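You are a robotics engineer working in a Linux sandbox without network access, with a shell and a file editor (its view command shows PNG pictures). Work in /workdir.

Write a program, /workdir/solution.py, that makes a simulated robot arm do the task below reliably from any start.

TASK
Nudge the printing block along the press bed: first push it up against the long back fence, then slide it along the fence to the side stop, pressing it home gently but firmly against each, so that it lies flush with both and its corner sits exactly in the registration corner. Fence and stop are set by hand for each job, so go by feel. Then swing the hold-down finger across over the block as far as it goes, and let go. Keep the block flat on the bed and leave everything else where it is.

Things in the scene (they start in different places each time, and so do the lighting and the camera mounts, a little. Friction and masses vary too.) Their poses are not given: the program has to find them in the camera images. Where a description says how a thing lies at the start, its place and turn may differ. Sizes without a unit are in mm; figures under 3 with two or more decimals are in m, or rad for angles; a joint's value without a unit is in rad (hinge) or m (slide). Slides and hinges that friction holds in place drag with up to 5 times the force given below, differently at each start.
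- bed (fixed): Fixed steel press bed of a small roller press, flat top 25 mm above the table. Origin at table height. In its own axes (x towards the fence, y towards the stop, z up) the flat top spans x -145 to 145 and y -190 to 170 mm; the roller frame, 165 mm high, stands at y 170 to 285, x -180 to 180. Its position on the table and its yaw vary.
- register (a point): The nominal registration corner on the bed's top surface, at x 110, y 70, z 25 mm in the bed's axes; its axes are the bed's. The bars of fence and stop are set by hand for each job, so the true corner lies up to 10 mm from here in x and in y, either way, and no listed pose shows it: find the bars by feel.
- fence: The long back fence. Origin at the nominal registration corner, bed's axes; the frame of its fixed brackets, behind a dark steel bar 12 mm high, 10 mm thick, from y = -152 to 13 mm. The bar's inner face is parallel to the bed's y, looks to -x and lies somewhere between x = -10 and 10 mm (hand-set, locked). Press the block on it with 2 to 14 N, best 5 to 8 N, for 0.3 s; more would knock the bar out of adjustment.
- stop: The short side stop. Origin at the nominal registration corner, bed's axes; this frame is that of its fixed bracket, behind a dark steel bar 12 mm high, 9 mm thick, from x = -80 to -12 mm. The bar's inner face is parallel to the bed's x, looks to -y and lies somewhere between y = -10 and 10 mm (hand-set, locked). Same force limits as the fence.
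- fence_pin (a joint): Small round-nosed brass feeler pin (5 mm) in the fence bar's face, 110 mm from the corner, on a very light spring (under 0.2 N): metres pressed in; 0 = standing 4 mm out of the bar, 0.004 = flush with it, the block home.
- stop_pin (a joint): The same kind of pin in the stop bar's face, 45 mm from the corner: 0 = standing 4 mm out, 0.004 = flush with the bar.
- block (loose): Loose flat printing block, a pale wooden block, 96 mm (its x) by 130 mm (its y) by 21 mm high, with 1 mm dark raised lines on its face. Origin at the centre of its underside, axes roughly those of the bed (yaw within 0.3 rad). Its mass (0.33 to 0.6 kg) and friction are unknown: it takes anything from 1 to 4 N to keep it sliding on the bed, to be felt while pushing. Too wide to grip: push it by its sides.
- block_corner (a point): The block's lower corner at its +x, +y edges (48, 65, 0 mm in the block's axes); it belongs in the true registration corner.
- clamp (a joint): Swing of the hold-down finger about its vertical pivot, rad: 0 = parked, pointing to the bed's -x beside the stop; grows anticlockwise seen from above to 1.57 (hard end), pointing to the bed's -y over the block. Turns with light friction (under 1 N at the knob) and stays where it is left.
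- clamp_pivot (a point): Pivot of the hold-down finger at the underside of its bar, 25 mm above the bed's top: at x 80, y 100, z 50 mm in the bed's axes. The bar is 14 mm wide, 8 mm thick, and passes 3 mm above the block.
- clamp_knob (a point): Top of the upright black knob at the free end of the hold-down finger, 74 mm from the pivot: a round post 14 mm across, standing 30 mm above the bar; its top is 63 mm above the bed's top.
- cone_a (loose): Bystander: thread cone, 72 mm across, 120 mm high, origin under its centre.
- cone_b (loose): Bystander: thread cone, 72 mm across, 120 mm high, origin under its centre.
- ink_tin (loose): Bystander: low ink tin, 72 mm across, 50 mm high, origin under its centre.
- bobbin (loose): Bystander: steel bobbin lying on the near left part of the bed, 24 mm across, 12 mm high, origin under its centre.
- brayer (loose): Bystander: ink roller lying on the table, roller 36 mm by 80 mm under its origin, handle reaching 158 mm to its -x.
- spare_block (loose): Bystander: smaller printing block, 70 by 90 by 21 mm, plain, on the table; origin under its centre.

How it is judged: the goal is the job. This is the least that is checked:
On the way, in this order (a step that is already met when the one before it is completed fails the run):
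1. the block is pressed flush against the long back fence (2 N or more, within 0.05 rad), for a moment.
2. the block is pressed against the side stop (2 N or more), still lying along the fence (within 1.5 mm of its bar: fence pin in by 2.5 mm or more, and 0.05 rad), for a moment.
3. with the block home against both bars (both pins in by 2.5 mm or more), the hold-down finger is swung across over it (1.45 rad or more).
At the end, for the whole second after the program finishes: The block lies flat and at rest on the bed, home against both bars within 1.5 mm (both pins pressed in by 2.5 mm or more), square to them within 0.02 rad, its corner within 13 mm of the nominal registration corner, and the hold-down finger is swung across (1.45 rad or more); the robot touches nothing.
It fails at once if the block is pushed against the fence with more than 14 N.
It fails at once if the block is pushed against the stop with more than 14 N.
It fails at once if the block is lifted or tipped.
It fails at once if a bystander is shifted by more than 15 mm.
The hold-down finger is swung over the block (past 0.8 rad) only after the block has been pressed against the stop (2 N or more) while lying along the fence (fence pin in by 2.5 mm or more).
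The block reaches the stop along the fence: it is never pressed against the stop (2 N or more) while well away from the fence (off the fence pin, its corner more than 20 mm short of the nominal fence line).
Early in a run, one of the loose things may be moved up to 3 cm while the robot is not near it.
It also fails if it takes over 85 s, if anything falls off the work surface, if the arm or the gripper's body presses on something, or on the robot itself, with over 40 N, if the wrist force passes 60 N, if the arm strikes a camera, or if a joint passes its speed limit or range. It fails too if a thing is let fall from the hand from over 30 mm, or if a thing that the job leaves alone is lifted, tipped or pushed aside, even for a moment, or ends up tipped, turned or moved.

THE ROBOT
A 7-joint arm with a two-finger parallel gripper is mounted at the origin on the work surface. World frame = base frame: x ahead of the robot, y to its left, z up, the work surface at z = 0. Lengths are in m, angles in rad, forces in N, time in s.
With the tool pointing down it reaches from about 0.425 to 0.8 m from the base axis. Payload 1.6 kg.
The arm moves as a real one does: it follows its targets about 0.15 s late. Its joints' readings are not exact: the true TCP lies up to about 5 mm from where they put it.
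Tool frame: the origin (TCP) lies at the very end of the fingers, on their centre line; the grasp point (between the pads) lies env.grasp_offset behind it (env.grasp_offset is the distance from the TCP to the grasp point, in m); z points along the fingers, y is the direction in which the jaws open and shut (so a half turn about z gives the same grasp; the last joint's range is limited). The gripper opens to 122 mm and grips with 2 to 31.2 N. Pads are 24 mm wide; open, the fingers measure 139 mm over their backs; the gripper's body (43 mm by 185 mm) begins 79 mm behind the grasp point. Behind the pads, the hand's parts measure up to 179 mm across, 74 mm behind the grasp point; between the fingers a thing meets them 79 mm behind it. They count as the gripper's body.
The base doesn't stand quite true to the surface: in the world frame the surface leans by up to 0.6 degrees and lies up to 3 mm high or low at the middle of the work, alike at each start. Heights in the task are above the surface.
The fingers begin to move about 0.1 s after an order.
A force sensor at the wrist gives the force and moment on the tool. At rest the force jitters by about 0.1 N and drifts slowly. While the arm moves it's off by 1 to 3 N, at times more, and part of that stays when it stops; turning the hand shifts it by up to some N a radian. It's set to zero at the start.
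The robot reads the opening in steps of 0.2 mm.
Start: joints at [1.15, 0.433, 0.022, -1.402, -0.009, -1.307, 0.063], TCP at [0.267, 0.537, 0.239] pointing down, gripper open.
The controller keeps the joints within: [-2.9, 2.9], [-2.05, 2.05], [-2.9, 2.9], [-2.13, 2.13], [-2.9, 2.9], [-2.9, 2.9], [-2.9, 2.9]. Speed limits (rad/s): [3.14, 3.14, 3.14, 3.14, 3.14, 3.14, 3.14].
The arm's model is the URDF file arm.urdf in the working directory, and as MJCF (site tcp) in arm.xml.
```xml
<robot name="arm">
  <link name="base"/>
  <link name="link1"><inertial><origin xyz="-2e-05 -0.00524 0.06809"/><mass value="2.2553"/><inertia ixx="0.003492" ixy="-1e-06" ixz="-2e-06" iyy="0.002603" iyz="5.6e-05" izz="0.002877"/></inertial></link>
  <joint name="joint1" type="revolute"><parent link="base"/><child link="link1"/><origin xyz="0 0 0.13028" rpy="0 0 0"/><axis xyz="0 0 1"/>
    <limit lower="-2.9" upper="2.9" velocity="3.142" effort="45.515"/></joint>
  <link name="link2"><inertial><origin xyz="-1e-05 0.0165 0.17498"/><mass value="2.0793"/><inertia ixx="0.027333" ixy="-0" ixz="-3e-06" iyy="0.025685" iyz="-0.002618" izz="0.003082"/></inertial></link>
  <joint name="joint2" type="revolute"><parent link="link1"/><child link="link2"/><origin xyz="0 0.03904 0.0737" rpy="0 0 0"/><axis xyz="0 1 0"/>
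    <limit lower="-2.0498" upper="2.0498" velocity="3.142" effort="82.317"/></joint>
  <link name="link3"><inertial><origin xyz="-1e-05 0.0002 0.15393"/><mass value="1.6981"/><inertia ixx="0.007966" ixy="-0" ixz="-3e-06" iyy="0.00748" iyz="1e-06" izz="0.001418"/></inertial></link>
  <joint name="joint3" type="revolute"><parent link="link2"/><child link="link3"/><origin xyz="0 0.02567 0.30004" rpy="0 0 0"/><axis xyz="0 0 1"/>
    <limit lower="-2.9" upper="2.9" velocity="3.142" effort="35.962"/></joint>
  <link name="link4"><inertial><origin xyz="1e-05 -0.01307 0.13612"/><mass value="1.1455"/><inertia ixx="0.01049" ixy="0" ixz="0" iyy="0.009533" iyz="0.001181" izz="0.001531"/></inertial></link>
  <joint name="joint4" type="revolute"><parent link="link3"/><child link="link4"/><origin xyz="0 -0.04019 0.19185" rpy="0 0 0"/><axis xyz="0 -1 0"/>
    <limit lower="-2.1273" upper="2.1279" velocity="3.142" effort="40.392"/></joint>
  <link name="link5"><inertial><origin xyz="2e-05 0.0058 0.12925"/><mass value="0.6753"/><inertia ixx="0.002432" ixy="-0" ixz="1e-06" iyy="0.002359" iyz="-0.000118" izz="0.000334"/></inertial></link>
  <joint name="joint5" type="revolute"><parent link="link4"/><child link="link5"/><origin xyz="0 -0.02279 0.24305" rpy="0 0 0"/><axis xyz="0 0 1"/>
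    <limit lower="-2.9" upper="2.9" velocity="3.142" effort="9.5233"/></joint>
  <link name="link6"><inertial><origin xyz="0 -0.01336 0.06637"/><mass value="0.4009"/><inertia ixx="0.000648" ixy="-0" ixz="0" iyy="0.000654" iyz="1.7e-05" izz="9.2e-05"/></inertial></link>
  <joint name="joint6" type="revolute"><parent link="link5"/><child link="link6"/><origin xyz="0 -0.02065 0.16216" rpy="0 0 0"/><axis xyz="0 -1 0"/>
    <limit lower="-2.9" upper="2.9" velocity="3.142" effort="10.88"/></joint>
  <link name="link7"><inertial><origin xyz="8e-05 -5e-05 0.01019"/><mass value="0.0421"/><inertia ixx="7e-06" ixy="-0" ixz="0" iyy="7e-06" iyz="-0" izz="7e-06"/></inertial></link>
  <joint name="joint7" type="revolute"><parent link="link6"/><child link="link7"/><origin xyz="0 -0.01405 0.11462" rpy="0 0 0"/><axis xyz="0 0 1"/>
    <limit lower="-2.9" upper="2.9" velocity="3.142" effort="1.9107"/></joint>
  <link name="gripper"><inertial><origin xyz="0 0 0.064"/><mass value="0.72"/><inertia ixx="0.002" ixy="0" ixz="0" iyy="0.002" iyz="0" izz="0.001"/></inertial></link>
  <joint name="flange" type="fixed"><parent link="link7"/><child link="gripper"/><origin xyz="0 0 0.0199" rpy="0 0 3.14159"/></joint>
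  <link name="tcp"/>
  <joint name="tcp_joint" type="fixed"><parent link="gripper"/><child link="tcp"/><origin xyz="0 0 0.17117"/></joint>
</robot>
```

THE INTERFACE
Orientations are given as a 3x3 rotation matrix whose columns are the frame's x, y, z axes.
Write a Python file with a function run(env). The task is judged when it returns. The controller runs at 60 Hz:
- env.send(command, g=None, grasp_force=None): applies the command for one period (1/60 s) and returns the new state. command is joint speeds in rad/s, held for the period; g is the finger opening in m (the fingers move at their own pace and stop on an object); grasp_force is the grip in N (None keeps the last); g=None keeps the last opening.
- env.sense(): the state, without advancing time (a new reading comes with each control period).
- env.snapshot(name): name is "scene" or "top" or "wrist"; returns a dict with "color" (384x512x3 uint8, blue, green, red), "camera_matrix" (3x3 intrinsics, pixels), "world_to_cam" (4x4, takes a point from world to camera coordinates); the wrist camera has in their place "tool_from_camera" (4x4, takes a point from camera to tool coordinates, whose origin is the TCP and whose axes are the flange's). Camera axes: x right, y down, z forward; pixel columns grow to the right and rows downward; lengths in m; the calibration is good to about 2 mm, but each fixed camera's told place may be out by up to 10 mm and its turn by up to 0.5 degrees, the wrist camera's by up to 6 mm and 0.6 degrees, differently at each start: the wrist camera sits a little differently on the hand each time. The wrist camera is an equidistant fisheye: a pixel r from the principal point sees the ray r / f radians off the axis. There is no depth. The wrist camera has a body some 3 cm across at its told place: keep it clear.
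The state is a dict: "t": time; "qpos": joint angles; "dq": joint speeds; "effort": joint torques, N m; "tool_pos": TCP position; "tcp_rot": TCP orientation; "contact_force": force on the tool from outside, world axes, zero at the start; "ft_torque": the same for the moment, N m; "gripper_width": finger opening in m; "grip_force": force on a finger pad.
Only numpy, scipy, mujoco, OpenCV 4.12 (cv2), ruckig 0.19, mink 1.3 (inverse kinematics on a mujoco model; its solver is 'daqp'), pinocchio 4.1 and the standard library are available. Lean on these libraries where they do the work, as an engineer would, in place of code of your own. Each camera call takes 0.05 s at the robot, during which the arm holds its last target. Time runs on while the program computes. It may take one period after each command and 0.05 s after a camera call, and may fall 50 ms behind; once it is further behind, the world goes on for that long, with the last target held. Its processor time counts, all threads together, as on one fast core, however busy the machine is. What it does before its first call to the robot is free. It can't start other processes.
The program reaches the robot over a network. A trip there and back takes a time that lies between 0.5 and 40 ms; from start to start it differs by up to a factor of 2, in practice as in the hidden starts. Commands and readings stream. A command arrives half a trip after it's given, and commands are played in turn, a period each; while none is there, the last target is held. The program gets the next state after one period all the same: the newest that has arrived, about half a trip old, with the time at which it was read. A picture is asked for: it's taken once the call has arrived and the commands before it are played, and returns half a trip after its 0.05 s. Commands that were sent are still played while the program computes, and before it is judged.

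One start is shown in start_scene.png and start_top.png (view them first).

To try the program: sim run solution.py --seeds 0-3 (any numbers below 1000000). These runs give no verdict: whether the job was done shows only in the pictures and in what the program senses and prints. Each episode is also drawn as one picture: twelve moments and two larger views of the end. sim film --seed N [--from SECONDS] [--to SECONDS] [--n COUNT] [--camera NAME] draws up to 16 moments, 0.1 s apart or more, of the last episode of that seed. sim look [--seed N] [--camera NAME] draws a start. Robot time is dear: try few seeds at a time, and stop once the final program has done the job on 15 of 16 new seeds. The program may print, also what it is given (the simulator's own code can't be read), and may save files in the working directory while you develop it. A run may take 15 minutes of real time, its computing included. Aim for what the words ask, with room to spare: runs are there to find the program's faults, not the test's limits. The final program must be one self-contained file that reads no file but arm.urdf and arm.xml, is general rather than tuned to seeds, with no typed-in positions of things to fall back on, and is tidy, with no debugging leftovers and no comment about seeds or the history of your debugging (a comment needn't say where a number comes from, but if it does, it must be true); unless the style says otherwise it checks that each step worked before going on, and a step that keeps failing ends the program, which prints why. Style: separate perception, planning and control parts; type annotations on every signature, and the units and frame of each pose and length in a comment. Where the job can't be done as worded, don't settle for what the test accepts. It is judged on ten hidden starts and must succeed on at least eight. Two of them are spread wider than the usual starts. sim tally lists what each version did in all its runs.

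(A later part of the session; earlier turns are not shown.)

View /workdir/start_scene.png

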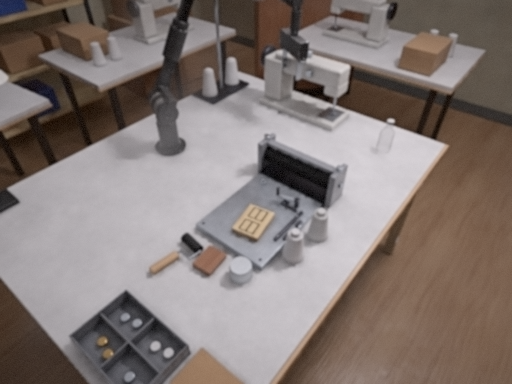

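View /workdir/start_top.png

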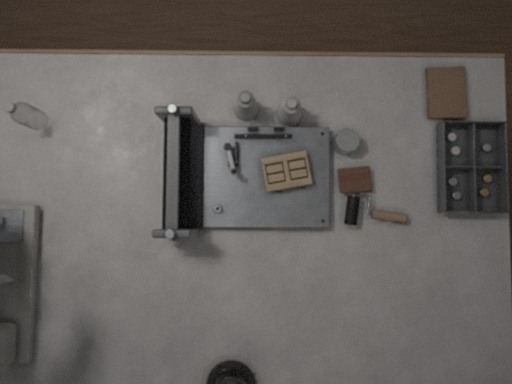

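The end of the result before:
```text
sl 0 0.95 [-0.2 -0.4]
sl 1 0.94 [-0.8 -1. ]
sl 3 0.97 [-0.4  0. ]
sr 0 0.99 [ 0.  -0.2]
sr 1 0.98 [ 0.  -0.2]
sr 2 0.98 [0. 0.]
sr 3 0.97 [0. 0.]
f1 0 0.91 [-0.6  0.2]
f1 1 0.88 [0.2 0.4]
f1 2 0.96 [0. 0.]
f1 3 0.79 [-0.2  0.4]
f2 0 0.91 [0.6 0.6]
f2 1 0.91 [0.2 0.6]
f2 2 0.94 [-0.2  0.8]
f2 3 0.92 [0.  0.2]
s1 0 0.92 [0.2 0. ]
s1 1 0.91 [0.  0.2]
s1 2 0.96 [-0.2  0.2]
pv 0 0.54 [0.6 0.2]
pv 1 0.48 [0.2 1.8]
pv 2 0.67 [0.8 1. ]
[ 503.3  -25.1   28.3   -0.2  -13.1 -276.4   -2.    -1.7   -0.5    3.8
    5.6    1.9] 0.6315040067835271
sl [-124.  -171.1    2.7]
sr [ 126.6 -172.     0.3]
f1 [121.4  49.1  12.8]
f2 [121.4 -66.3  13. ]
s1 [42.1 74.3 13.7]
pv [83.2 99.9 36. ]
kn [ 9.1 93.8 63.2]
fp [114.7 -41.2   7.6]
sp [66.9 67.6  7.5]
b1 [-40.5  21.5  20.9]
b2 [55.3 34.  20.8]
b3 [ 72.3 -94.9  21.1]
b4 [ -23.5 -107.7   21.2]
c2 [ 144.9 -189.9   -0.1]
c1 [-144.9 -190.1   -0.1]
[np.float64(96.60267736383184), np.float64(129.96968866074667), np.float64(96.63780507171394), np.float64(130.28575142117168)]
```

```bash
cd /workdir/dev; sed -i "s/    r+=\[(g('f1')\[0\]-g('f2')\[0\])\/.0002\]/    r+=[(g('f1')[0]-g('f2')[0])\/.0002,(g('sl')[0]+g('sr')[0])\/.0002]+list((g('sl')-g('sr'))[1:]\/.0002)+list((g('pv')[:2]-[.08,.1])\/.0005)/; s/\[-.145,-.19,0\])\/.0003/[-.145,-.19,0])\/.002/" meas.py; python meas.py | tail -18
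```

```text
[ 505.   -25.3   27.8   -4.2   -1.4 -281.2   -2.    -1.9   -0.5    3.7
    5.5    1.9] 0.6569697632054042
sl [-125.8 -172.4   -0.3]
sr [ 125.9 -172.4   -0.3]
f1 [119.7  49.5  14. ]
f2 [119.8 -66.2  14.1]
s1 [39.8 74.3 14.4]
pv [ 80.5 100.   37.3]
kn [ 6.  93.6 63.3]
fp [113.3 -41.    8.5]
sp [64.8 67.8  8.4]
b1 [-42.5  20.9  20.9]
b2 [53.1 34.  20.9]
b3 [ 70.8 -95.1  21.1]
b4 [ -24.8 -108.2   21.1]
c2 [ 144.5 -190.    -0.1]
c1 [-144.  -190.7   -0.5]
[np.float64(96.56538816577392), np.float64(130.33696771901103), np.float64(96.47767225523673), np.float64(130.3213217949613)]
```

```bash
cd /workdir; cat > solution.py <<'EOF'
"""Register a printing block against a press's fence and stop, then swing the hold-down over it.

Units are m, rad, N and s throughout. Frames:
  world  the robot's base frame, as the joint readings give it;
  bed    origin at the middle of the bed's TOP face, x towards the fence, y towards the stop, z up;
  tool   origin at the finger tips, z along the fingers, y along the jaws, camera on the +x side.
A `Frame` named a_from_b is a 4x4 matrix that takes points from frame b to frame a.
A `Pose` is (x, y, z, yaw) of the downward tool, yaw being the heading of the tool's x axis.

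The cameras say where things roughly are and check each step; every contact is made by feel.
"""
from __future__ import annotations

from collections import deque
from dataclasses import dataclass
from typing import Any, Callable, TypeVar

import cv2
import mink
import mujoco
import numpy as np
from ruckig import InputParameter, Ruckig, Trajectory
from scipy.optimize import least_squares
from scipy.spatial.transform import Rotation

Array = np.ndarray
Frame = np.ndarray
Pose = np.ndarray
T = TypeVar("T")

DT = 1 / 60  # s, control period
X, Y, Z = 0, 1, 2

# ---- The press and the block: lengths in m, bed frame ----
BED_HEIGHT = 0.025  # top face above the table
BLOCK_HALF = np.array([0.048, 0.065])  # block's own axes
BLOCK_HEIGHT = 0.021
NOMINAL_CORNER = np.array([0.110, 0.070])
BAR_PLAY = 0.010  # how far a bar may be set from the nominal corner
CLAMP_PIVOT = np.array([0.080, 0.100])
CLAMP_REACH = 0.074  # pivot to knob
CLAMP_END = 1.57  # rad, hard end of the swing
CLAMP_BAR_TOP = 0.033
CLAMP_HALF_WIDTH = 0.007  # of the bar, and radius of the knob
KNOB_TOP = 0.063

# ---- The hand ----
PAD_HALF_WIDTH = 0.012  # m, along tool x
CAMERA_AHEAD = 0.071  # m, wrist camera along tool x


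class StepFailed(Exception):
    """A step of the job did not work; the message says why."""


def make_frame(position: Array, rotation_vector: Array) -> Frame:
    """Frame from a position (m) and a rotation vector (rad), both in the parent frame."""
    frame = np.eye(4)
    frame[:3, :3] = Rotation.from_rotvec(rotation_vector).as_matrix()
    frame[:3, 3] = position
    return frame


def flat_frame(x: float, y: float, z: float, yaw: float) -> Frame:
    """Frame at (x, y, z) (m), turned by yaw (rad) about the parent's z axis."""
    return make_frame(np.array([x, y, z]), np.array([0.0, 0.0, yaw]))


def transform(a_from_b: Frame, points: Array) -> Array:
    """Points (..., 3) (m) taken from frame b to frame a."""
    return points @ a_from_b[:3, :3].T + a_from_b[:3, 3]


def heading(yaw: float) -> Array:
    """Unit vector (x, y) at yaw (rad)."""
    return np.array([np.cos(yaw), np.sin(yaw)])


def yaw_of(frame: Frame) -> float:
    """Heading (rad) of a frame's x axis in its parent."""
    return float(np.arctan2(frame[1, 0], frame[0, 0]))


# =============================================================================================
# Perception
# =============================================================================================
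@dataclass(frozen=True)
class Screw:
    """A round screw head on the press, used as a landmark."""

    place: tuple[float, float, float]  # m, bed frame, with the bars at their nominal places
    radius: float  # m
    shade: int  # +1 lighter than its surroundings, -1 darker
    slides: int | None = None  # bed axis along which it moves with its hand-set bar

    def position(self, corner: Array) -> Array:
        """Centre (m, bed frame) when the bars meet at `corner` (m, bed frame)."""
        position = np.array(self.place)
        if self.slides is not None:
            position[self.slides] += corner[self.slides] - NOMINAL_CORNER[self.slides]
        return position


BED_SCREWS = (Screw((-0.126, -0.172, 0.0), 0.005, -1), Screw((0.126, -0.172, 0.0), 0.005, -1))
BAR_SCREWS = (
    Screw((0.115, 0.0495, 0.014), 0.003, 1, X),
    Screw((0.115, -0.066, 0.014), 0.003, 1, X),
    Screw((0.040, 0.0745, 0.014), 0.003, 1, Y),
)
SCREW_MATCH = 0.68  # least correlation with a disc that counts as a screw


@dataclass(frozen=True)
class Camera:
    """Projection of a pinhole or an equidistant fisheye camera."""

    matrix: Array  # 3x3 intrinsics, pixels
    fisheye: bool
    camera_from_frame: Frame  # from whichever frame the points are given in

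    def project(self, points: Array) -> Array:
        """Pixels (..., 2) of points (..., 3) (m)."""
        seen = transform(self.camera_from_frame, points)
        off_axis = np.maximum(np.hypot(seen[..., X], seen[..., Y]), 1e-9)
        scale = np.arctan2(off_axis, seen[..., Z]) / off_axis if self.fisheye else 1 / seen[..., Z]
        return seen[..., :2] * scale[..., None] * np.diag(self.matrix)[:2] + self.matrix[:2, 2]

    def sample(self, image: Array, points: Array) -> Array:
        """Values of `image` at a grid of points (rows, columns, 3) (m)."""
        pixels = self.project(points).astype(np.float32)
        return cv2.remap(image, pixels, None, cv2.INTER_LINEAR, borderMode=cv2.BORDER_REPLICATE)

    def position(self) -> Array:
        """Place of the camera (m) in the frame of the points."""
        return np.linalg.inv(self.camera_from_frame)[:3, 3]


@dataclass(frozen=True)
class WristView:
    """A wrist picture taken at rest."""

    color: Array  # blue, green, red
    matrix: Array  # 3x3 intrinsics, pixels
    world_from_camera: Frame  # from the joint readings and the camera's told place


@dataclass(frozen=True)
class BlockPose:
    """Place of the block in the bed frame."""

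    centre: Array  # m, (x, y)
    yaw: float  # rad

    def point(self, x: float, y: float) -> Array:
        """A point (m) of the block's own axes, in the bed frame."""
        return self.centre + x * heading(self.yaw) + y * heading(self.yaw + np.pi / 2)

    def gap(self, axis: int, corner: Array) -> float:
        """Widest gap (m) between the block's side and the bar that it faces along `axis`."""
        signs = ((1, 1), (1, -1)) if axis == X else ((1, 1), (-1, 1))
        return max(corner[axis] - self.point(*(BLOCK_HALF * sign))[axis] for sign in signs)


def plane_grid(centre: Array, half_size: float, pitch: float) -> Array:
    """Level square grid of points (rows along y, columns along x, 3) about `centre`; all in m."""
    count = round(half_size / pitch)
    steps = np.arange(-count, count + 1) * pitch
    x, y = np.meshgrid(steps, steps)
    return centre + np.stack([x, y, np.zeros_like(x)], axis=-1)


def brightness(color: Array) -> Array:
    """Grey levels of a picture."""
    return cv2.cvtColor(color, cv2.COLOR_BGR2GRAY).astype(np.float32)


def woodiness(color: Array) -> Array:
    """How much redder than blue each pixel is: high on wood, about 0 on steel, lit or shaded."""
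    blue, _, red = cv2.split(color.astype(np.float32))
    return np.minimum((red - blue) / (red + blue + 20), 0.3)


def correlate(image: Array, template: Array) -> Array:
    """Normalised correlation with the template centred on each pixel; 0 near the border."""
    score = cv2.matchTemplate(image, template.astype(np.float32), cv2.TM_CCOEFF_NORMED)
    return np.pad(score, template.shape[0] // 2)


def search_block(color: Array, camera: Camera, grid: Array) -> tuple[Array, float]:
    """Best match for a pale, dark-lined rectangle of the block's size on a grey ground.

    `grid` (m) lies at the height of the block's face. Returns the centre (m) and the yaw (rad)
    in the grid's frame.
    """
    pitch = grid[0, 1, X] - grid[0, 0, X]
    blue, green, red = cv2.split(cv2.GaussianBlur(color, (0, 0), 0.7).astype(np.float32))
    yellow = camera.sample(np.minimum(red, green) - blue, grid)
    offsets = plane_grid(np.zeros(3), 0.095, pitch)[..., :2]
    best_score, best = 0.0, (np.zeros(3), 0.0)
    for yaw in np.arange(-1.1, 1.1, 0.06):
        along = np.abs(offsets @ np.stack([heading(yaw), heading(yaw + np.pi / 2)], axis=1))
        outside = (along - BLOCK_HALF).max(axis=-1)
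        rim = (outside <= 0) & (outside > -0.010)
        ground = (outside > 0) & (outside < 0.012)
        weights = rim / rim.sum() - ground / ground.sum()
        contrast = cv2.filter2D(yellow, -1, weights.astype(np.float32))
        score = np.maximum(contrast, 0) * correlate(yellow, 0.6 * (outside <= 0) + 0.4 * rim)
        if score.max() > best_score:
            peak = np.unravel_index(score.argmax(), score.shape)
            best_score, best = score.max(), (grid[peak], float(yaw))
    if best_score < 4.0:
        raise StepFailed("the block is not in the picture")
    return best


def locate_block_from_above(picture: dict[str, Any]) -> Array:
    """Rough centre of the block's face (m, world frame) from the fixed top camera."""
    camera = Camera(picture["camera_matrix"], False, picture["world_to_cam"])
    middle_of_reach = np.array([0.6, 0.0, BED_HEIGHT + BLOCK_HEIGHT])  # m, world frame
    return search_block(picture["color"], camera, plane_grid(middle_of_reach, 0.42, 0.004))[0]


def screw_scores(grey: Array, camera: Camera, grid: Array, screw: Screw) -> Array:
    """Correlation with the screw's disc at each point of a level grid (m)."""
    pitch = grid[0, 1, X] - grid[0, 0, X]
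    distance = np.linalg.norm(plane_grid(np.zeros(3), screw.radius + 0.002, pitch), axis=-1)
    disc = screw.shade * np.clip((screw.radius - distance) / 0.001, -1, 1)
    return correlate(camera.sample(grey, grid), disc)


def search_bed(view: WristView, block: Array) -> Frame:
    """Rough world_from_bed from the pattern of screws around the block (m, world frame)."""
    camera = Camera(view.matrix, True, np.linalg.inv(view.world_from_camera))
    grey = brightness(view.color)
    pitch = 0.001  # m
    grid = plane_grid(np.array([*block[:2], BED_HEIGHT]), 0.28, pitch)
    dark = screw_scores(grey, camera, grid, BED_SCREWS[0])
    light = screw_scores(grey, camera, grid + [0, 0, BAR_SCREWS[0].place[Z]], BAR_SCREWS[0])
    light = cv2.dilate(light, np.ones((9, 9)))
    spots = (dark > SCREW_MATCH) & (dark == cv2.dilate(dark, np.ones((9, 9))))
    spacing = BED_SCREWS[1].place[X] - BED_SCREWS[0].place[X]
    settings = NOMINAL_CORNER + np.linspace(-BAR_PLAY, BAR_PLAY, 7)[:, None]

    best_score, best = 0.0, None
    for left, left_score in zip(grid[spots], dark[spots]):
        for right, right_score in zip(grid[spots], dark[spots]):
            yaw = np.arctan2(right[Y] - left[Y], right[X] - left[X])
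            if abs(np.linalg.norm(right - left) - spacing) > 0.012 or abs(yaw) > 1.0:
                continue
            bed = flat_frame(*(left + right) / 2, yaw) @ flat_frame(0, -BED_SCREWS[0].place[Y], 0, 0)
            if np.abs(transform(np.linalg.inv(bed), block)[:2]).max() > 0.15:
                continue
            score = left_score + right_score
            for screw in BAR_SCREWS:
                places = transform(bed, np.array([screw.position(corner) for corner in settings]))
                cells = np.rint((places - grid[0, 0])[:, :2] / pitch).astype(int)
                score += light[tuple(np.clip(cells, 0, len(grid) - 1).T[::-1])].max()
            if score > best_score:
                best_score, best = score, bed
    if best is None or best_score < 3.2:
        raise StepFailed("the screws of the press bed are not in the picture")
    return best


class Survey:
    """Running least-squares estimate of the bed, its bars and the wrist camera's true mounting.

    Parameters: bed position and rotation vector (world frame), mounting error (camera frame),
    corner of the bars (bed frame), then a small pose error for each view (camera frame).
    """

    BED_SPREAD = (0.05, 0.05, 0.005, 0.008, 0.008, 0.2)  # m and rad, expected errors
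    MOUNT_SPREAD = (0.004,) * 3 + (0.007,) * 3
    VIEW_SPREAD = (0.0004,) * 3 + (0.001,) * 3
    PIXEL_NOISE = 0.4
    TOUCH_NOISE = 0.0005  # m

    def __init__(self, world_from_bed: Frame) -> None:
        bed = [*world_from_bed[:3, 3], 0, 0, yaw_of(world_from_bed)]
        self._prior = np.r_[bed, np.zeros(6), NOMINAL_CORNER]
        self._spread = np.r_[self.BED_SPREAD, self.MOUNT_SPREAD, BAR_PLAY, BAR_PLAY]
        self._estimate = self._prior.copy()
        self._views: list[WristView] = []
        self._sightings: list[list[tuple[Screw, Array]]] = []  # per view: screws and their pixels
        self._touches: list[Array] = []  # m, world frame

    @property
    def world_from_bed(self) -> Frame:
        """Pose of the bed."""
        return make_frame(self._estimate[:3], self._estimate[3:6])

    @property
    def corner(self) -> Array:
        """Where the faces of fence and stop seem to meet (m, bed frame)."""
        return self._estimate[12:14].copy()

    def has_seen_bar(self, axis: int) -> bool:
        """Whether the bar that the block meets along `axis` has shown a screw."""
        return any(screw.slides == axis for found in self._sightings for screw, _ in found)

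    def add_view(self, view: WristView) -> Camera:
        """Take a picture into the estimate. Returns its camera, for points in the bed frame."""
        index = len(self._views)
        self._views.append(view)
        self._sightings.append([])
        self._prior = np.r_[self._prior, np.zeros(6)]
        self._spread = np.r_[self._spread, self.VIEW_SPREAD]
        self._estimate = np.r_[self._estimate, np.zeros(6)]
        for window in (0.016 if index < 2 else 0.006, 0.003):
            self._sightings[index] = self._find_screws(index, window)
            self._fit()
        if len(self._sightings[index]) < 2:
            raise StepFailed("too few of the press's screws are in the picture")
        return self._camera(index, self._estimate)

    def add_touch(self, point: Array) -> None:
        """Take in a point (m, world frame) at which the finger tips met the bed's top."""
        self._touches.append(point)
        self._fit()

    def _camera(self, index: int, parameters: Array) -> Camera:
        view = self._views[index]
        error = parameters[6:12] + parameters[14 + 6 * index:20 + 6 * index]
        world_from_camera = view.world_from_camera @ make_frame(error[:3], error[3:])
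        world_from_bed = make_frame(parameters[:3], parameters[3:6])
        return Camera(view.matrix, True, np.linalg.solve(world_from_camera, world_from_bed))

    def _find_screws(self, index: int, window: float) -> list[tuple[Screw, Array]]:
        """Screws that show within `window` (m) of their expected places, and their pixels."""
        camera = self._camera(index, self._estimate)
        grey = brightness(self._views[index].color)
        found = []
        for screw in BED_SCREWS + BAR_SCREWS:
            grid = plane_grid(screw.position(self.corner), window + screw.radius + 0.002, 0.00025)
            scores = screw_scores(grey, camera, grid, screw)
            pixel = camera.project(grid[np.unravel_index(scores.argmax(), scores.shape)])
            inside = np.all(pixel > 5) and np.all(pixel < np.array(grey.shape[::-1]) - 6)
            if scores.max() > SCREW_MATCH and inside:
                found.append((screw, pixel))
        return found

    def _residuals(self, parameters: Array) -> Array:
        residuals = [(parameters - self._prior) / self._spread]
        for index, found in enumerate(self._sightings):
            if found:
                points = np.array([screw.position(parameters[12:14]) for screw, _ in found])
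                error = self._camera(index, parameters).project(points) - [p for _, p in found]
                residuals.append(error.ravel() / self.PIXEL_NOISE)
        bed_from_world = np.linalg.inv(make_frame(parameters[:3], parameters[3:6]))
        residuals += [transform(bed_from_world, p)[Z:] / self.TOUCH_NOISE for p in self._touches]
        return np.concatenate(residuals)

    def _fit(self) -> None:
        self._estimate = least_squares(self._residuals, self._estimate, x_scale=self._spread,
                                       loss="soft_l1", f_scale=2.0, ftol=1e-4).x


def find_block_outline(wood: Array, camera: Camera, block: BlockPose,
                       window: float) -> list[tuple[int, int, Array]]:
    """Points where wood gives way to steel within `window` (m) of the block's expected outline.

    Each is (block axis across that side, sign of the side, point (m, bed frame)).
    """
    pitch = 0.0002  # m
    across = np.arange(-window, window, pitch)
    outline = []
    for axis, sign in ((X, 1), (X, -1), (Y, 1), (Y, -1)):
        normal = sign * heading(block.yaw + axis * np.pi / 2)
        middle = block.centre + BLOCK_HALF[axis] * normal
        side_shows = (camera.position()[:2] - middle) @ normal > 0
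        along = np.linspace(-0.85, 0.85, 60) * BLOCK_HALF[1 - axis]
        flat = (middle + along[:, None, None] * np.array([-normal[Y], normal[X]])
                + across[None, :, None] * normal)
        strip = np.dstack([flat, np.full(flat.shape[:2], 0.0 if side_shows else BLOCK_HEIGHT)])
        profiles = cv2.GaussianBlur(camera.sample(wood, strip), (0, 0), sigmaX=3, sigmaY=1.5)
        for points, profile in zip(strip[2::4], profiles[2::4]):
            inner, outer = np.percentile(profile, [85, 10])
            last = np.flatnonzero(profile >= (inner + outer) / 2)[-1]
            if inner - outer > 0.08 and last < len(across) - 3:
                outline.append((axis, sign, points[last, :2] + normal * pitch / 2))
    return outline


def locate_block(color: Array, camera: Camera) -> BlockPose:
    """The block's pose from a wrist picture whose camera takes points in the bed frame."""
    grid = plane_grid(np.array([0.02, -0.03, BLOCK_HEIGHT]), 0.22, 0.003)
    centre, yaw = search_block(color, camera, grid)
    block = BlockPose(centre[:2], yaw)
    wood = woodiness(color)
    for window in (0.010, 0.005):
        outline = find_block_outline(wood, camera, block, window)
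        if len(outline) < 30:
            raise StepFailed("the block's outline is unclear")

        def misfit(pose: Array) -> Array:
            return np.array([sign * (point - pose[:2]) @ heading(pose[2] + axis * np.pi / 2)
                             - BLOCK_HALF[axis] for axis, sign, point in outline])

        fit = least_squares(misfit, [*block.centre, block.yaw], loss="soft_l1", f_scale=0.0005,
                            x_scale=[0.001, 0.001, 0.02], gtol=None)
        block = BlockPose(fit.x[:2], float(fit.x[2]))
    if np.median(np.abs(fit.fun)) > 0.0015:
        raise StepFailed("the outline in the picture does not fit the block")
    return block


def knob_place(swing: float) -> Array:
    """Axis of the knob (m, bed frame) at a swing (rad) of the hold-down finger."""
    return CLAMP_PIVOT - CLAMP_REACH * heading(swing)


def measure_swing(color: Array, camera: Camera) -> float:
    """Swing (rad) of the hold-down finger, from the wood that it hides; 0 if it hides none."""
    wood = woodiness(color)
    swings = np.arange(0.9, 1.8, 0.005)
    along, across = np.meshgrid(np.linspace(0.050, CLAMP_REACH, 12), np.linspace(-0.012, 0.012, 25))
    on_bar = np.abs(across) < CLAMP_HALF_WIDTH
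    contrasts = []
    for swing in swings:
        flat = (CLAMP_PIVOT - along[..., None] * heading(swing)
                + across[..., None] * heading(swing + np.pi / 2))
        patch = camera.sample(wood, np.dstack([flat, np.full(along.shape, CLAMP_BAR_TOP)]))
        contrasts.append(patch[~on_bar].mean() - patch[on_bar].mean())
    return float(swings[np.argmax(contrasts)]) if max(contrasts) > 0.06 else 0.0


# =============================================================================================
# Planning: tool poses in the bed frame
# =============================================================================================
TRAVEL_HEIGHT = 0.26  # m, world frame: clear of the roller frame
OVERVIEW_HEIGHT = 0.21  # m
LOOK_HEIGHT = 0.15  # m
HOVER_HEIGHT = 0.040  # m, clear of the block
PUSH_HEIGHT = 0.006  # m, below the bars' tops, so that pressing does not tip the block
KNOB_HEIGHT = 0.044  # m, between the pivot's cap and the knob's top
STAND_OFF = 0.008  # m, between a finger and what it is about to push
FENCE_OPENING = 0.060  # m, jaws for the push to the fence
CRADLE_REACH = np.array([0.046, 0.075])  # m, rear corner of the block to the fingers, along x and y
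CRADLE_OPENING = float(np.linalg.norm(CRADLE_REACH))
CRADLE_YAW = float(np.arctan2(CRADLE_REACH[X], CRADLE_REACH[Y]))


def at_height(pose: Pose, height: float) -> Pose:
    """The pose with its z (m) replaced."""
    return np.array([pose[X], pose[Y], height, pose[3]])


def look_pose(target: Array, yaw: float, height: float = LOOK_HEIGHT) -> Pose:
    """Pose that puts the wrist camera over `target` (m)."""
    return np.array([*(target[:2] - CAMERA_AHEAD * heading(yaw)), height, yaw])


def fence_push_start(block: BlockPose) -> Pose:
    """Both fingers square to the fence, just behind the block's -x side: they square it as they push."""
    middle = block.point(-BLOCK_HALF[X], 0.0)
    skew = (FENCE_OPENING / 2 + 0.012) * abs(np.tan(block.yaw))
    return np.array([middle[X] - skew - STAND_OFF - PAD_HALF_WIDTH, middle[Y], PUSH_HEIGHT, 0.0])


def fence_push_end(corner: Array) -> float:
    """Tool x (m) at which the block, so pushed, should meet the fence."""
    return corner[X] - 2 * BLOCK_HALF[X] - PAD_HALF_WIDTH


def cradle_pose(rear_corner: Array) -> Pose:
    """Fingers astride the block's rear corner (m), one on its -x side and one on its -y side."""
    place = rear_corner + CRADLE_REACH / 2 - PAD_HALF_WIDTH * heading(CRADLE_YAW)
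    return np.array([*place, PUSH_HEIGHT, CRADLE_YAW])


def knob_push_pose(swing: float) -> Pose:
    """Shut fingers against the trailing side of the knob, which stands at `swing` (rad)."""
    yaw = swing - np.pi / 2
    place = knob_place(swing) - (CLAMP_HALF_WIDTH + PAD_HALF_WIDTH) * heading(yaw)
    return np.array([*place, KNOB_HEIGHT, yaw])


def approach_speed(distance: float, cruise: float, creep: float) -> float:
    """Speed (m/s) that tapers from cruise to creep as the `distance` (m) still known to be free runs out."""
    return float(np.clip(1.5 * distance, creep, cruise))


# =============================================================================================
# Control
# =============================================================================================
FAST = (0.35, 0.9)  # m/s and m/s^2, moves in the open
CAREFUL = (0.06, 0.3)  # m/s and m/s^2, moves next to things
JOINT_SPEED = 2.4  # rad/s


class Arm:
    """Streams tool poses, given in a chosen work frame, to the robot and reads its wrist sensor."""

    def __init__(self, env: Any) -> None:
        self._model = mujoco.MjModel.from_xml_path("arm.xml")
        self._joints = mink.Configuration(self._model)
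        self._tool_task = mink.FrameTask("tcp", "site", position_cost=1.0, orientation_cost=0.1)
        self._elbow_task = mink.PostureTask(self._model, cost=[0, 0, 0.02, 0, 0, 0, 0], gain=0.05)
        self._elbow_task.set_target(np.zeros(7))
        self._limits = [
            mink.ConfigurationLimit(self._model, min_distance_from_limits=0.03),
            mink.VelocityLimit(self._model, {f"joint{n}": JOINT_SPEED for n in range(1, 8)}),
        ]
        self._env = env
        self._state = env.sense()
        self._forces = deque([self._state["contact_force"]], maxlen=15)  # N, world frame
        self._force_zero = np.zeros(3)  # N, world frame
        self.opening = float(self._state["gripper_width"])  # m, ordered
        self.set_work_frame(np.eye(4))

    @property
    def time(self) -> float:
        """Time (s) of the newest reading."""
        return self._state["t"]

    @property
    def world_from_tool(self) -> Frame:
        """The tool's pose as read."""
        frame = np.eye(4)
        frame[:3, :3], frame[:3, 3] = self._state["tcp_rot"], self._state["tool_pos"]
        return frame

    @property
    def position(self) -> Array:
        """The tool's position as read (m, work frame)."""
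        return np.linalg.solve(self._world_from_work, self.world_from_tool)[:3, 3]

    def set_work_frame(self, world_from_work: Frame) -> None:
        """Change the frame of poses and forces, and restart the target from the resting arm's reading."""
        self._world_from_work = world_from_work
        self._joints.update(self._state["qpos"])
        work_from_tool = np.linalg.solve(world_from_work, self.world_from_tool)
        self.target: Pose = np.r_[work_from_tool[:3, 3], yaw_of(work_from_tool)]

    def push(self, readings: int = 4) -> Array:
        """Force (N, work frame) that the tool exerts, averaged over the newest readings."""
        felt = np.mean(list(self._forces)[-readings:], axis=0) - self._force_zero
        return -self._world_from_work[:3, :3].T @ felt

    def step(self, target: Pose) -> None:
        """Aim at `target` (work frame) for one period."""
        self.target = np.array(target)
        goal = self._world_from_work @ flat_frame(*target) @ np.diag([1.0, -1.0, -1.0, 1.0])
        self._tool_task.set_target(mink.SE3.from_matrix(goal))
        speeds = mink.solve_ik(self._joints, [self._tool_task, self._elbow_task], DT, "daqp",
                               damping=1e-6, limits=self._limits)
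        self._joints.integrate_inplace(speeds, DT)
        self._state = self._env.send(speeds, self.opening)
        self._forces.append(self._state["contact_force"])

    def glide(self, velocity: Array) -> None:
        """Move at `velocity` (m/s, work frame) for one period."""
        self.step(self.target + np.r_[velocity, 0.0] * DT)

    def wait(self, seconds: float) -> None:
        """Hold the target."""
        for _ in range(round(seconds / DT)):
            self.step(self.target)

    def zero_force(self) -> None:
        """Come to rest, touching nothing, and take the sensor's reading as zero."""
        self.wait(0.4)
        self._force_zero = np.mean(self._forces, axis=0)

    def move(self, goal: Pose, limits: tuple[float, float] = FAST, max_force: float = 15.0) -> None:
        """Straight move to `goal` (work frame); backs out if the force changes by `max_force` (N)."""
        speed, acceleration = limits
        request, path = InputParameter(4), Trajectory(4)
        request.current_position, request.target_position = self.target.tolist(), goal.tolist()
        request.max_velocity = [speed] * 3 + [1.6]
        request.max_acceleration = [acceleration] * 3 + [4.0]
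        request.max_jerk = [8 * acceleration] * 3 + [30.0]
        request.synchronization = type(request.synchronization).Phase
        Ruckig(4).calculate(request, path)
        force_before = self.push()
        times = np.minimum(np.arange(DT, path.duration + DT, DT), path.duration)
        for index, time in enumerate(times):
            self.step(np.array(path.at_time(time)[0]))
            if np.linalg.norm(self.push() - force_before) > max_force:
                for earlier in times[:index][::-1][:30]:
                    self.step(np.array(path.at_time(earlier)[0]))
                raise StepFailed(f"the hand met something near {np.round(self.position, 3)}")

    def picture(self) -> WristView:
        """Come to rest and take a wrist picture."""
        self.wait(0.55)
        picture = self._env.snapshot("wrist")
        self._state = self._env.sense()
        return WristView(picture["color"], picture["camera_matrix"],
                         self.world_from_tool @ picture["tool_from_camera"])


PUSH_SPEED = 0.016  # m/s
CREEP_SPEED = 0.003  # m/s, onto a bar
FORCE_GAIN = 0.0006  # m/s for each N of force error
BAR_FORCE = 6.0  # N, on a bar, over and above the sliding friction
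BAR_DWELL = 0.5  # s
GUIDE_FORCE = 2.0  # N, keeps the block on the fence while it slides
END_FORCE = 3.0  # N, on the hold-down's hard end, over and above its drag


def touch_bed(arm: Arm) -> Array:
    """Lower the fingers until they feel the bed. Returns the tool's position there (m, world frame)."""
    arm.zero_force()
    while arm.push(2)[Z] > -1.5:
        if arm.target[Z] < -0.015:
            raise StepFailed("the bed was not felt where the camera saw it")
        arm.glide(np.array([0.0, 0.0, -0.008]))
    return arm.world_from_tool[:3, 3]


def press_home(arm: Arm, axis: int, expected: float, margin: float, guide_force: float | None) -> float:
    """Push the block along a bed axis until it is felt to bear on a bar, and dwell there.

    The bar should be met with the tool at `expected` +- `margin` (m, bed frame, along `axis`).
    `guide_force` (N) is kept up along bed x on the way. Returns the force put on the bar (N).
    """
    drags: deque[float] = deque([2.0], maxlen=60)  # N, felt while the block slid
    dwell, deadline = 0.0, arm.time + 22.0
    while dwell < BAR_DWELL:
        push, to_go = arm.push(), expected - arm.position[axis]
        if to_go < -margin - 0.006 or arm.time > deadline:
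            raise StepFailed("the block did not come to bear on the bar")
        if to_go > margin and push[axis] > 0.6:
            drags.append(push[axis])
        drag = min(float(np.median(drags)), 4.0 + (guide_force or 0.0) / 2)
        shortfall = drag + BAR_FORCE - push[axis]
        speed = approach_speed(expected - margin - arm.target[axis], PUSH_SPEED, CREEP_SPEED)
        eagerness = speed / CREEP_SPEED if shortfall > 0 else 1.0
        velocity = np.zeros(3)
        velocity[axis] = min(speed, eagerness * FORCE_GAIN * shortfall)
        if guide_force is not None:
            velocity[X] = 2 * FORCE_GAIN * (guide_force - push[X])
        arm.glide(velocity)
        dwell = dwell + DT if abs(shortfall) < 1.0 else 0.0
    return float(arm.push(12)[axis] - drag)


def lean_on_block(arm: Arm, expected: float) -> None:
    """Move along bed x until a finger holds the block to the fence, near tool x = `expected` (m)."""
    while arm.push()[X] < GUIDE_FORCE - 0.5:
        if arm.position[X] > expected + 0.008:
            raise StepFailed("the block's side was not felt where the camera saw it")
        speed = approach_speed(expected - 0.001 - arm.target[X], PUSH_SPEED, CREEP_SPEED)
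        arm.glide(np.array([speed, 0.0, 0.0]))


def swing_to_end(arm: Arm, start: float) -> float:
    """Push the knob round from swing `start` until its hard end is felt. Returns the swing there (rad)."""
    drags: deque[float] = deque([0.0], maxlen=40)  # N, along the arc
    swing, speed, slow_from = start, 0.0, CLAMP_END - 0.07
    while True:
        push = arm.push()[:2] @ heading(arm.target[3])
        if swing < slow_from:
            drags.append(push)
        elif push > np.median(drags) + END_FORCE:
            return swing
        if push > 15.0 or swing > CLAMP_END + 0.2:
            raise StepFailed(f"the hold-down finger gave {push:.1f} N at {swing:.2f} rad")
        speed = min(speed + 0.05 * DT, approach_speed((slow_from - swing) * CLAMP_REACH, 0.03, 0.004))
        swing += speed / CLAMP_REACH * DT
        arm.step(knob_push_pose(swing))


# =============================================================================================
# The job
# =============================================================================================
FLUSH_GAP = 0.0012  # m, widest gap in a picture that passes for contact with a bar


class Job:
    """The steps of the job, each checked by a fresh look."""

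    def __init__(self, env: Any) -> None:
        self._env = env
        self._arm = Arm(env)
        self._survey: Survey
        self._block: BlockPose
        self._bed_touched = False

    def run(self) -> None:
        """Do the steps in order."""
        self._attempt("finding the press", self._find_press)
        self._attempt("pressing the block on the fence", self._press_on_fence)
        self._attempt("sliding the block to the stop", self._slide_to_stop)
        self._attempt("swinging the hold-down finger", self._swing_clamp)

    def _attempt(self, name: str, step: Callable[[], None], tries: int = 3) -> None:
        """Run a step; after a failure, withdraw and try again."""
        for _ in range(tries):
            try:
                return step()
            except StepFailed as failure:
                print(f"{self._arm.time:.1f} s: {name}: {failure}")
                self._withdraw()
        raise StepFailed(f"{name} failed {tries} times")

    def _withdraw(self) -> None:
        """Back away level, so as not to drag anything upwards, then rise."""
        arm = self._arm
        if arm.target[Z] < KNOB_TOP:
            arm.move(arm.target - np.r_[0.007 * heading(arm.target[3]), 0, 0], CAREFUL, 30.0)
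            arm.wait(0.25)
            arm.move(at_height(arm.target, KNOB_TOP + 0.015), FAST, 30.0)

    def _look(self, pose: Pose) -> tuple[WristView, Camera]:
        """Take a picture from `pose` (bed frame) and update the bed, the bars and the block."""
        self._arm.opening = 0.0
        self._arm.move(pose)
        view = self._arm.picture()
        camera = self._survey.add_view(view)
        self._arm.set_work_frame(self._survey.world_from_bed)
        self._block = locate_block(view.color, camera)
        return view, camera

    def _margin(self, axis: int) -> float:
        """How far (m) a bar may be from where it is expected."""
        return 0.003 if self._survey.has_seen_bar(axis) else 0.003 + BAR_PLAY

    def _find_press(self) -> None:
        """Top camera for the block, then wrist views a quarter turn apart to cancel the mounting error."""
        arm = self._arm
        arm.set_work_frame(np.eye(4))
        block = locate_block_from_above(self._env.snapshot("top"))
        arm.opening = 0.0
        arm.move(at_height(arm.target, TRAVEL_HEIGHT))
        arm.move(look_pose(block + [0.0, 0.03, 0.0], np.pi / 2, BED_HEIGHT + OVERVIEW_HEIGHT))
        view = arm.picture()
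        self._survey = Survey(search_bed(view, block))
        camera = self._survey.add_view(view)
        arm.set_work_frame(self._survey.world_from_bed)
        self._block = locate_block(view.color, camera)
        self._look(look_pose(self._block.centre + [0.05, 0.0], 0.0))

    def _press_on_fence(self) -> None:
        arm = self._arm
        start = fence_push_start(self._block)
        arm.opening = FENCE_OPENING
        arm.move(at_height(start, HOVER_HEIGHT))
        arm.move(at_height(start, 0.010), CAREFUL, 6.0)
        if not self._bed_touched:
            touch = touch_bed(arm)
            arm.move(at_height(arm.target, arm.position[Z] + PUSH_HEIGHT), CAREFUL, 30.0)
            arm.wait(0.4)
            self._survey.add_touch(touch)
            arm.set_work_frame(self._survey.world_from_bed)
            self._bed_touched = True
        arm.move(start, CAREFUL)
        arm.zero_force()
        force = press_home(arm, X, fence_push_end(self._survey.corner), self._margin(X), None)
        self._withdraw()
        place = np.array([self._survey.corner[X] - BLOCK_HALF[X], start[Y]])
        self._look(look_pose(place + [0.02, 0.02], CRADLE_YAW))
        gap = self._block.gap(X, self._survey.corner)
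        print(f"{arm.time:.1f} s: fence pressed with {force:.1f} N, gap {1e3 * gap:.1f} mm")
        if gap > self._margin(X):
            raise StepFailed("the block is not flush with the fence")

    def _slide_to_stop(self) -> None:
        arm, corner = self._arm, self._survey.corner
        touching = cradle_pose(self._block.point(*-BLOCK_HALF))
        start = touching - [STAND_OFF, STAND_OFF, 0, 0]
        arm.opening = CRADLE_OPENING
        arm.move(at_height(start, HOVER_HEIGHT))
        arm.move(start, CAREFUL, 6.0)
        arm.zero_force()
        lean_on_block(arm, touching[X])
        home = cradle_pose(corner - 2 * BLOCK_HALF)
        force = press_home(arm, Y, home[Y], self._margin(Y), GUIDE_FORCE)
        self._withdraw()
        self._look(look_pose(corner - BLOCK_HALF + [0.01, 0.02], CRADLE_YAW))
        print(f"{arm.time:.1f} s: stop pressed with {force:.1f} N")
        self._check_home()

    def _check_home(self) -> None:
        gaps = [self._block.gap(axis, self._survey.corner) for axis in (X, Y)]
        print(f"gaps to fence and stop {1e3 * gaps[X]:.1f} and {1e3 * gaps[Y]:.1f} mm, "
              f"skew {self._block.yaw:.3f} rad")
        if any(gaps[axis] > FLUSH_GAP and self._survey.has_seen_bar(axis) for axis in (X, Y)):
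            raise StepFailed("the block is not home")

    def _swing_clamp(self) -> None:
        arm = self._arm
        start = -STAND_OFF / CLAMP_REACH
        arm.opening = 0.0
        arm.move(at_height(knob_push_pose(start), LOOK_HEIGHT))
        arm.move(at_height(knob_push_pose(start), KNOB_TOP + 0.012))
        arm.move(knob_push_pose(start), CAREFUL, 6.0)
        arm.zero_force()
        felt = swing_to_end(arm, start)
        self._withdraw()
        view, camera = self._look(look_pose(knob_place(CLAMP_END) - [0.0, 0.01], 0.0))
        seen = measure_swing(view.color, camera)
        print(f"{arm.time:.1f} s: hard end felt at {felt:.2f} rad, finger seen at {seen:.2f} rad")
        if seen < CLAMP_END - 0.08:
            raise StepFailed("the hold-down finger is not across")
        self._check_home()


def run(env: Any) -> None:
    """Entry point: do the job, or print why it could not be done."""
    try:
        Job(env).run()
        print("done")
    except StepFailed as failure:
        print(f"gave up: {failure}")
EOF
cat > dev/offline.py <<'EOF'
import sys,time;sys.path.insert(0,'/workdir')
import pickle,cv2,numpy as np,solution as S
np.set_printoptions(precision=4,suppress=True)
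log,pics=pickle.load(open('dev/probe1.pkl','rb'))
t=time.time();B=S.locate_block_from_above(pics[0][1]);print(B,time.time()-t)
for i in range(1,9):
    p=dict(pics[0][1],color=cv2.imread(f'pics/look_{i}.png'));print(i,S.locate_block_from_above(p))
V=[]
for n,p,s in pics[3:]:
    if n=='wrist':
        T=np.eye(4);T[:3,:3]=s['tcp_rot'];T[:3,3]=s['tool_pos'];V.append(S.WristView(p['color'],p['camera_matrix'],T@p['tool_from_camera']))
t=time.time();sv=S.Survey(S.search_bed(V[0],B));print(time.time()-t)
for v in V[:4]:
    t=time.time();c=sv.add_view(v);t1=time.time();b=S.locate_block(v.color,c);print(t1-t,time.time()-t1,len(sv._sightings[-1]),sv._estimate[:14],b)
EOF
python dev/offline.py
```

```text
[ 0.516 -0.06   0.046] 0.21157121658325195
1 [ 0.516 -0.06   0.046]
2 [ 0.548 -0.076  0.046]
3 [ 0.56  -0.008  0.046]
4 [ 0.588 -0.204  0.046]
5 [ 0.548 -0.144  0.046]
6 [0.472 0.048 0.046]
7 [ 0.5   -0.012  0.046]
8 [0.56  0.02  0.046]
0.18068194389343262
0.06471872329711914 0.15406298637390137 5 [ 0.5011 -0.0248  0.0263 -0.0013 -0.0006 -0.2793  0.     -0.0002  0.0008
 -0.     -0.0008 -0.0002  0.1151  0.0706] BlockPose(centre=array([ 0.014 , -0.0378]), yaw=0.1289708024373329)
0.07088923454284668 0.14847254753112793 5 [ 0.5017 -0.0261  0.0269 -0.0007 -0.0019 -0.2793 -0.     -0.0003  0.0012
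  0.001   0.0019  0.0005  0.115   0.0703] BlockPose(centre=array([ 0.0138, -0.0376]), yaw=0.13232499456624952)
0.10792732238769531 0.19048619270324707 5 [ 0.5048 -0.0255  0.0269 -0.0043 -0.0022 -0.28   -0.0025 -0.0027  0.0005
  0.0023  0.0069  0.0023  0.1148  0.0701] BlockPose(centre=array([ 0.0145, -0.037 ]), yaw=0.13229576811414256)
0.10085225105285645 0.16494059562683105 4 [ 0.5048 -0.0255  0.0268 -0.005  -0.0025 -0.2798 -0.0025 -0.0027  0.0005
  0.0023  0.0071  0.0024  0.1149  0.0702] BlockPose(centre=array([ 0.0149, -0.0377]), yaw=0.12673085809397275)
```

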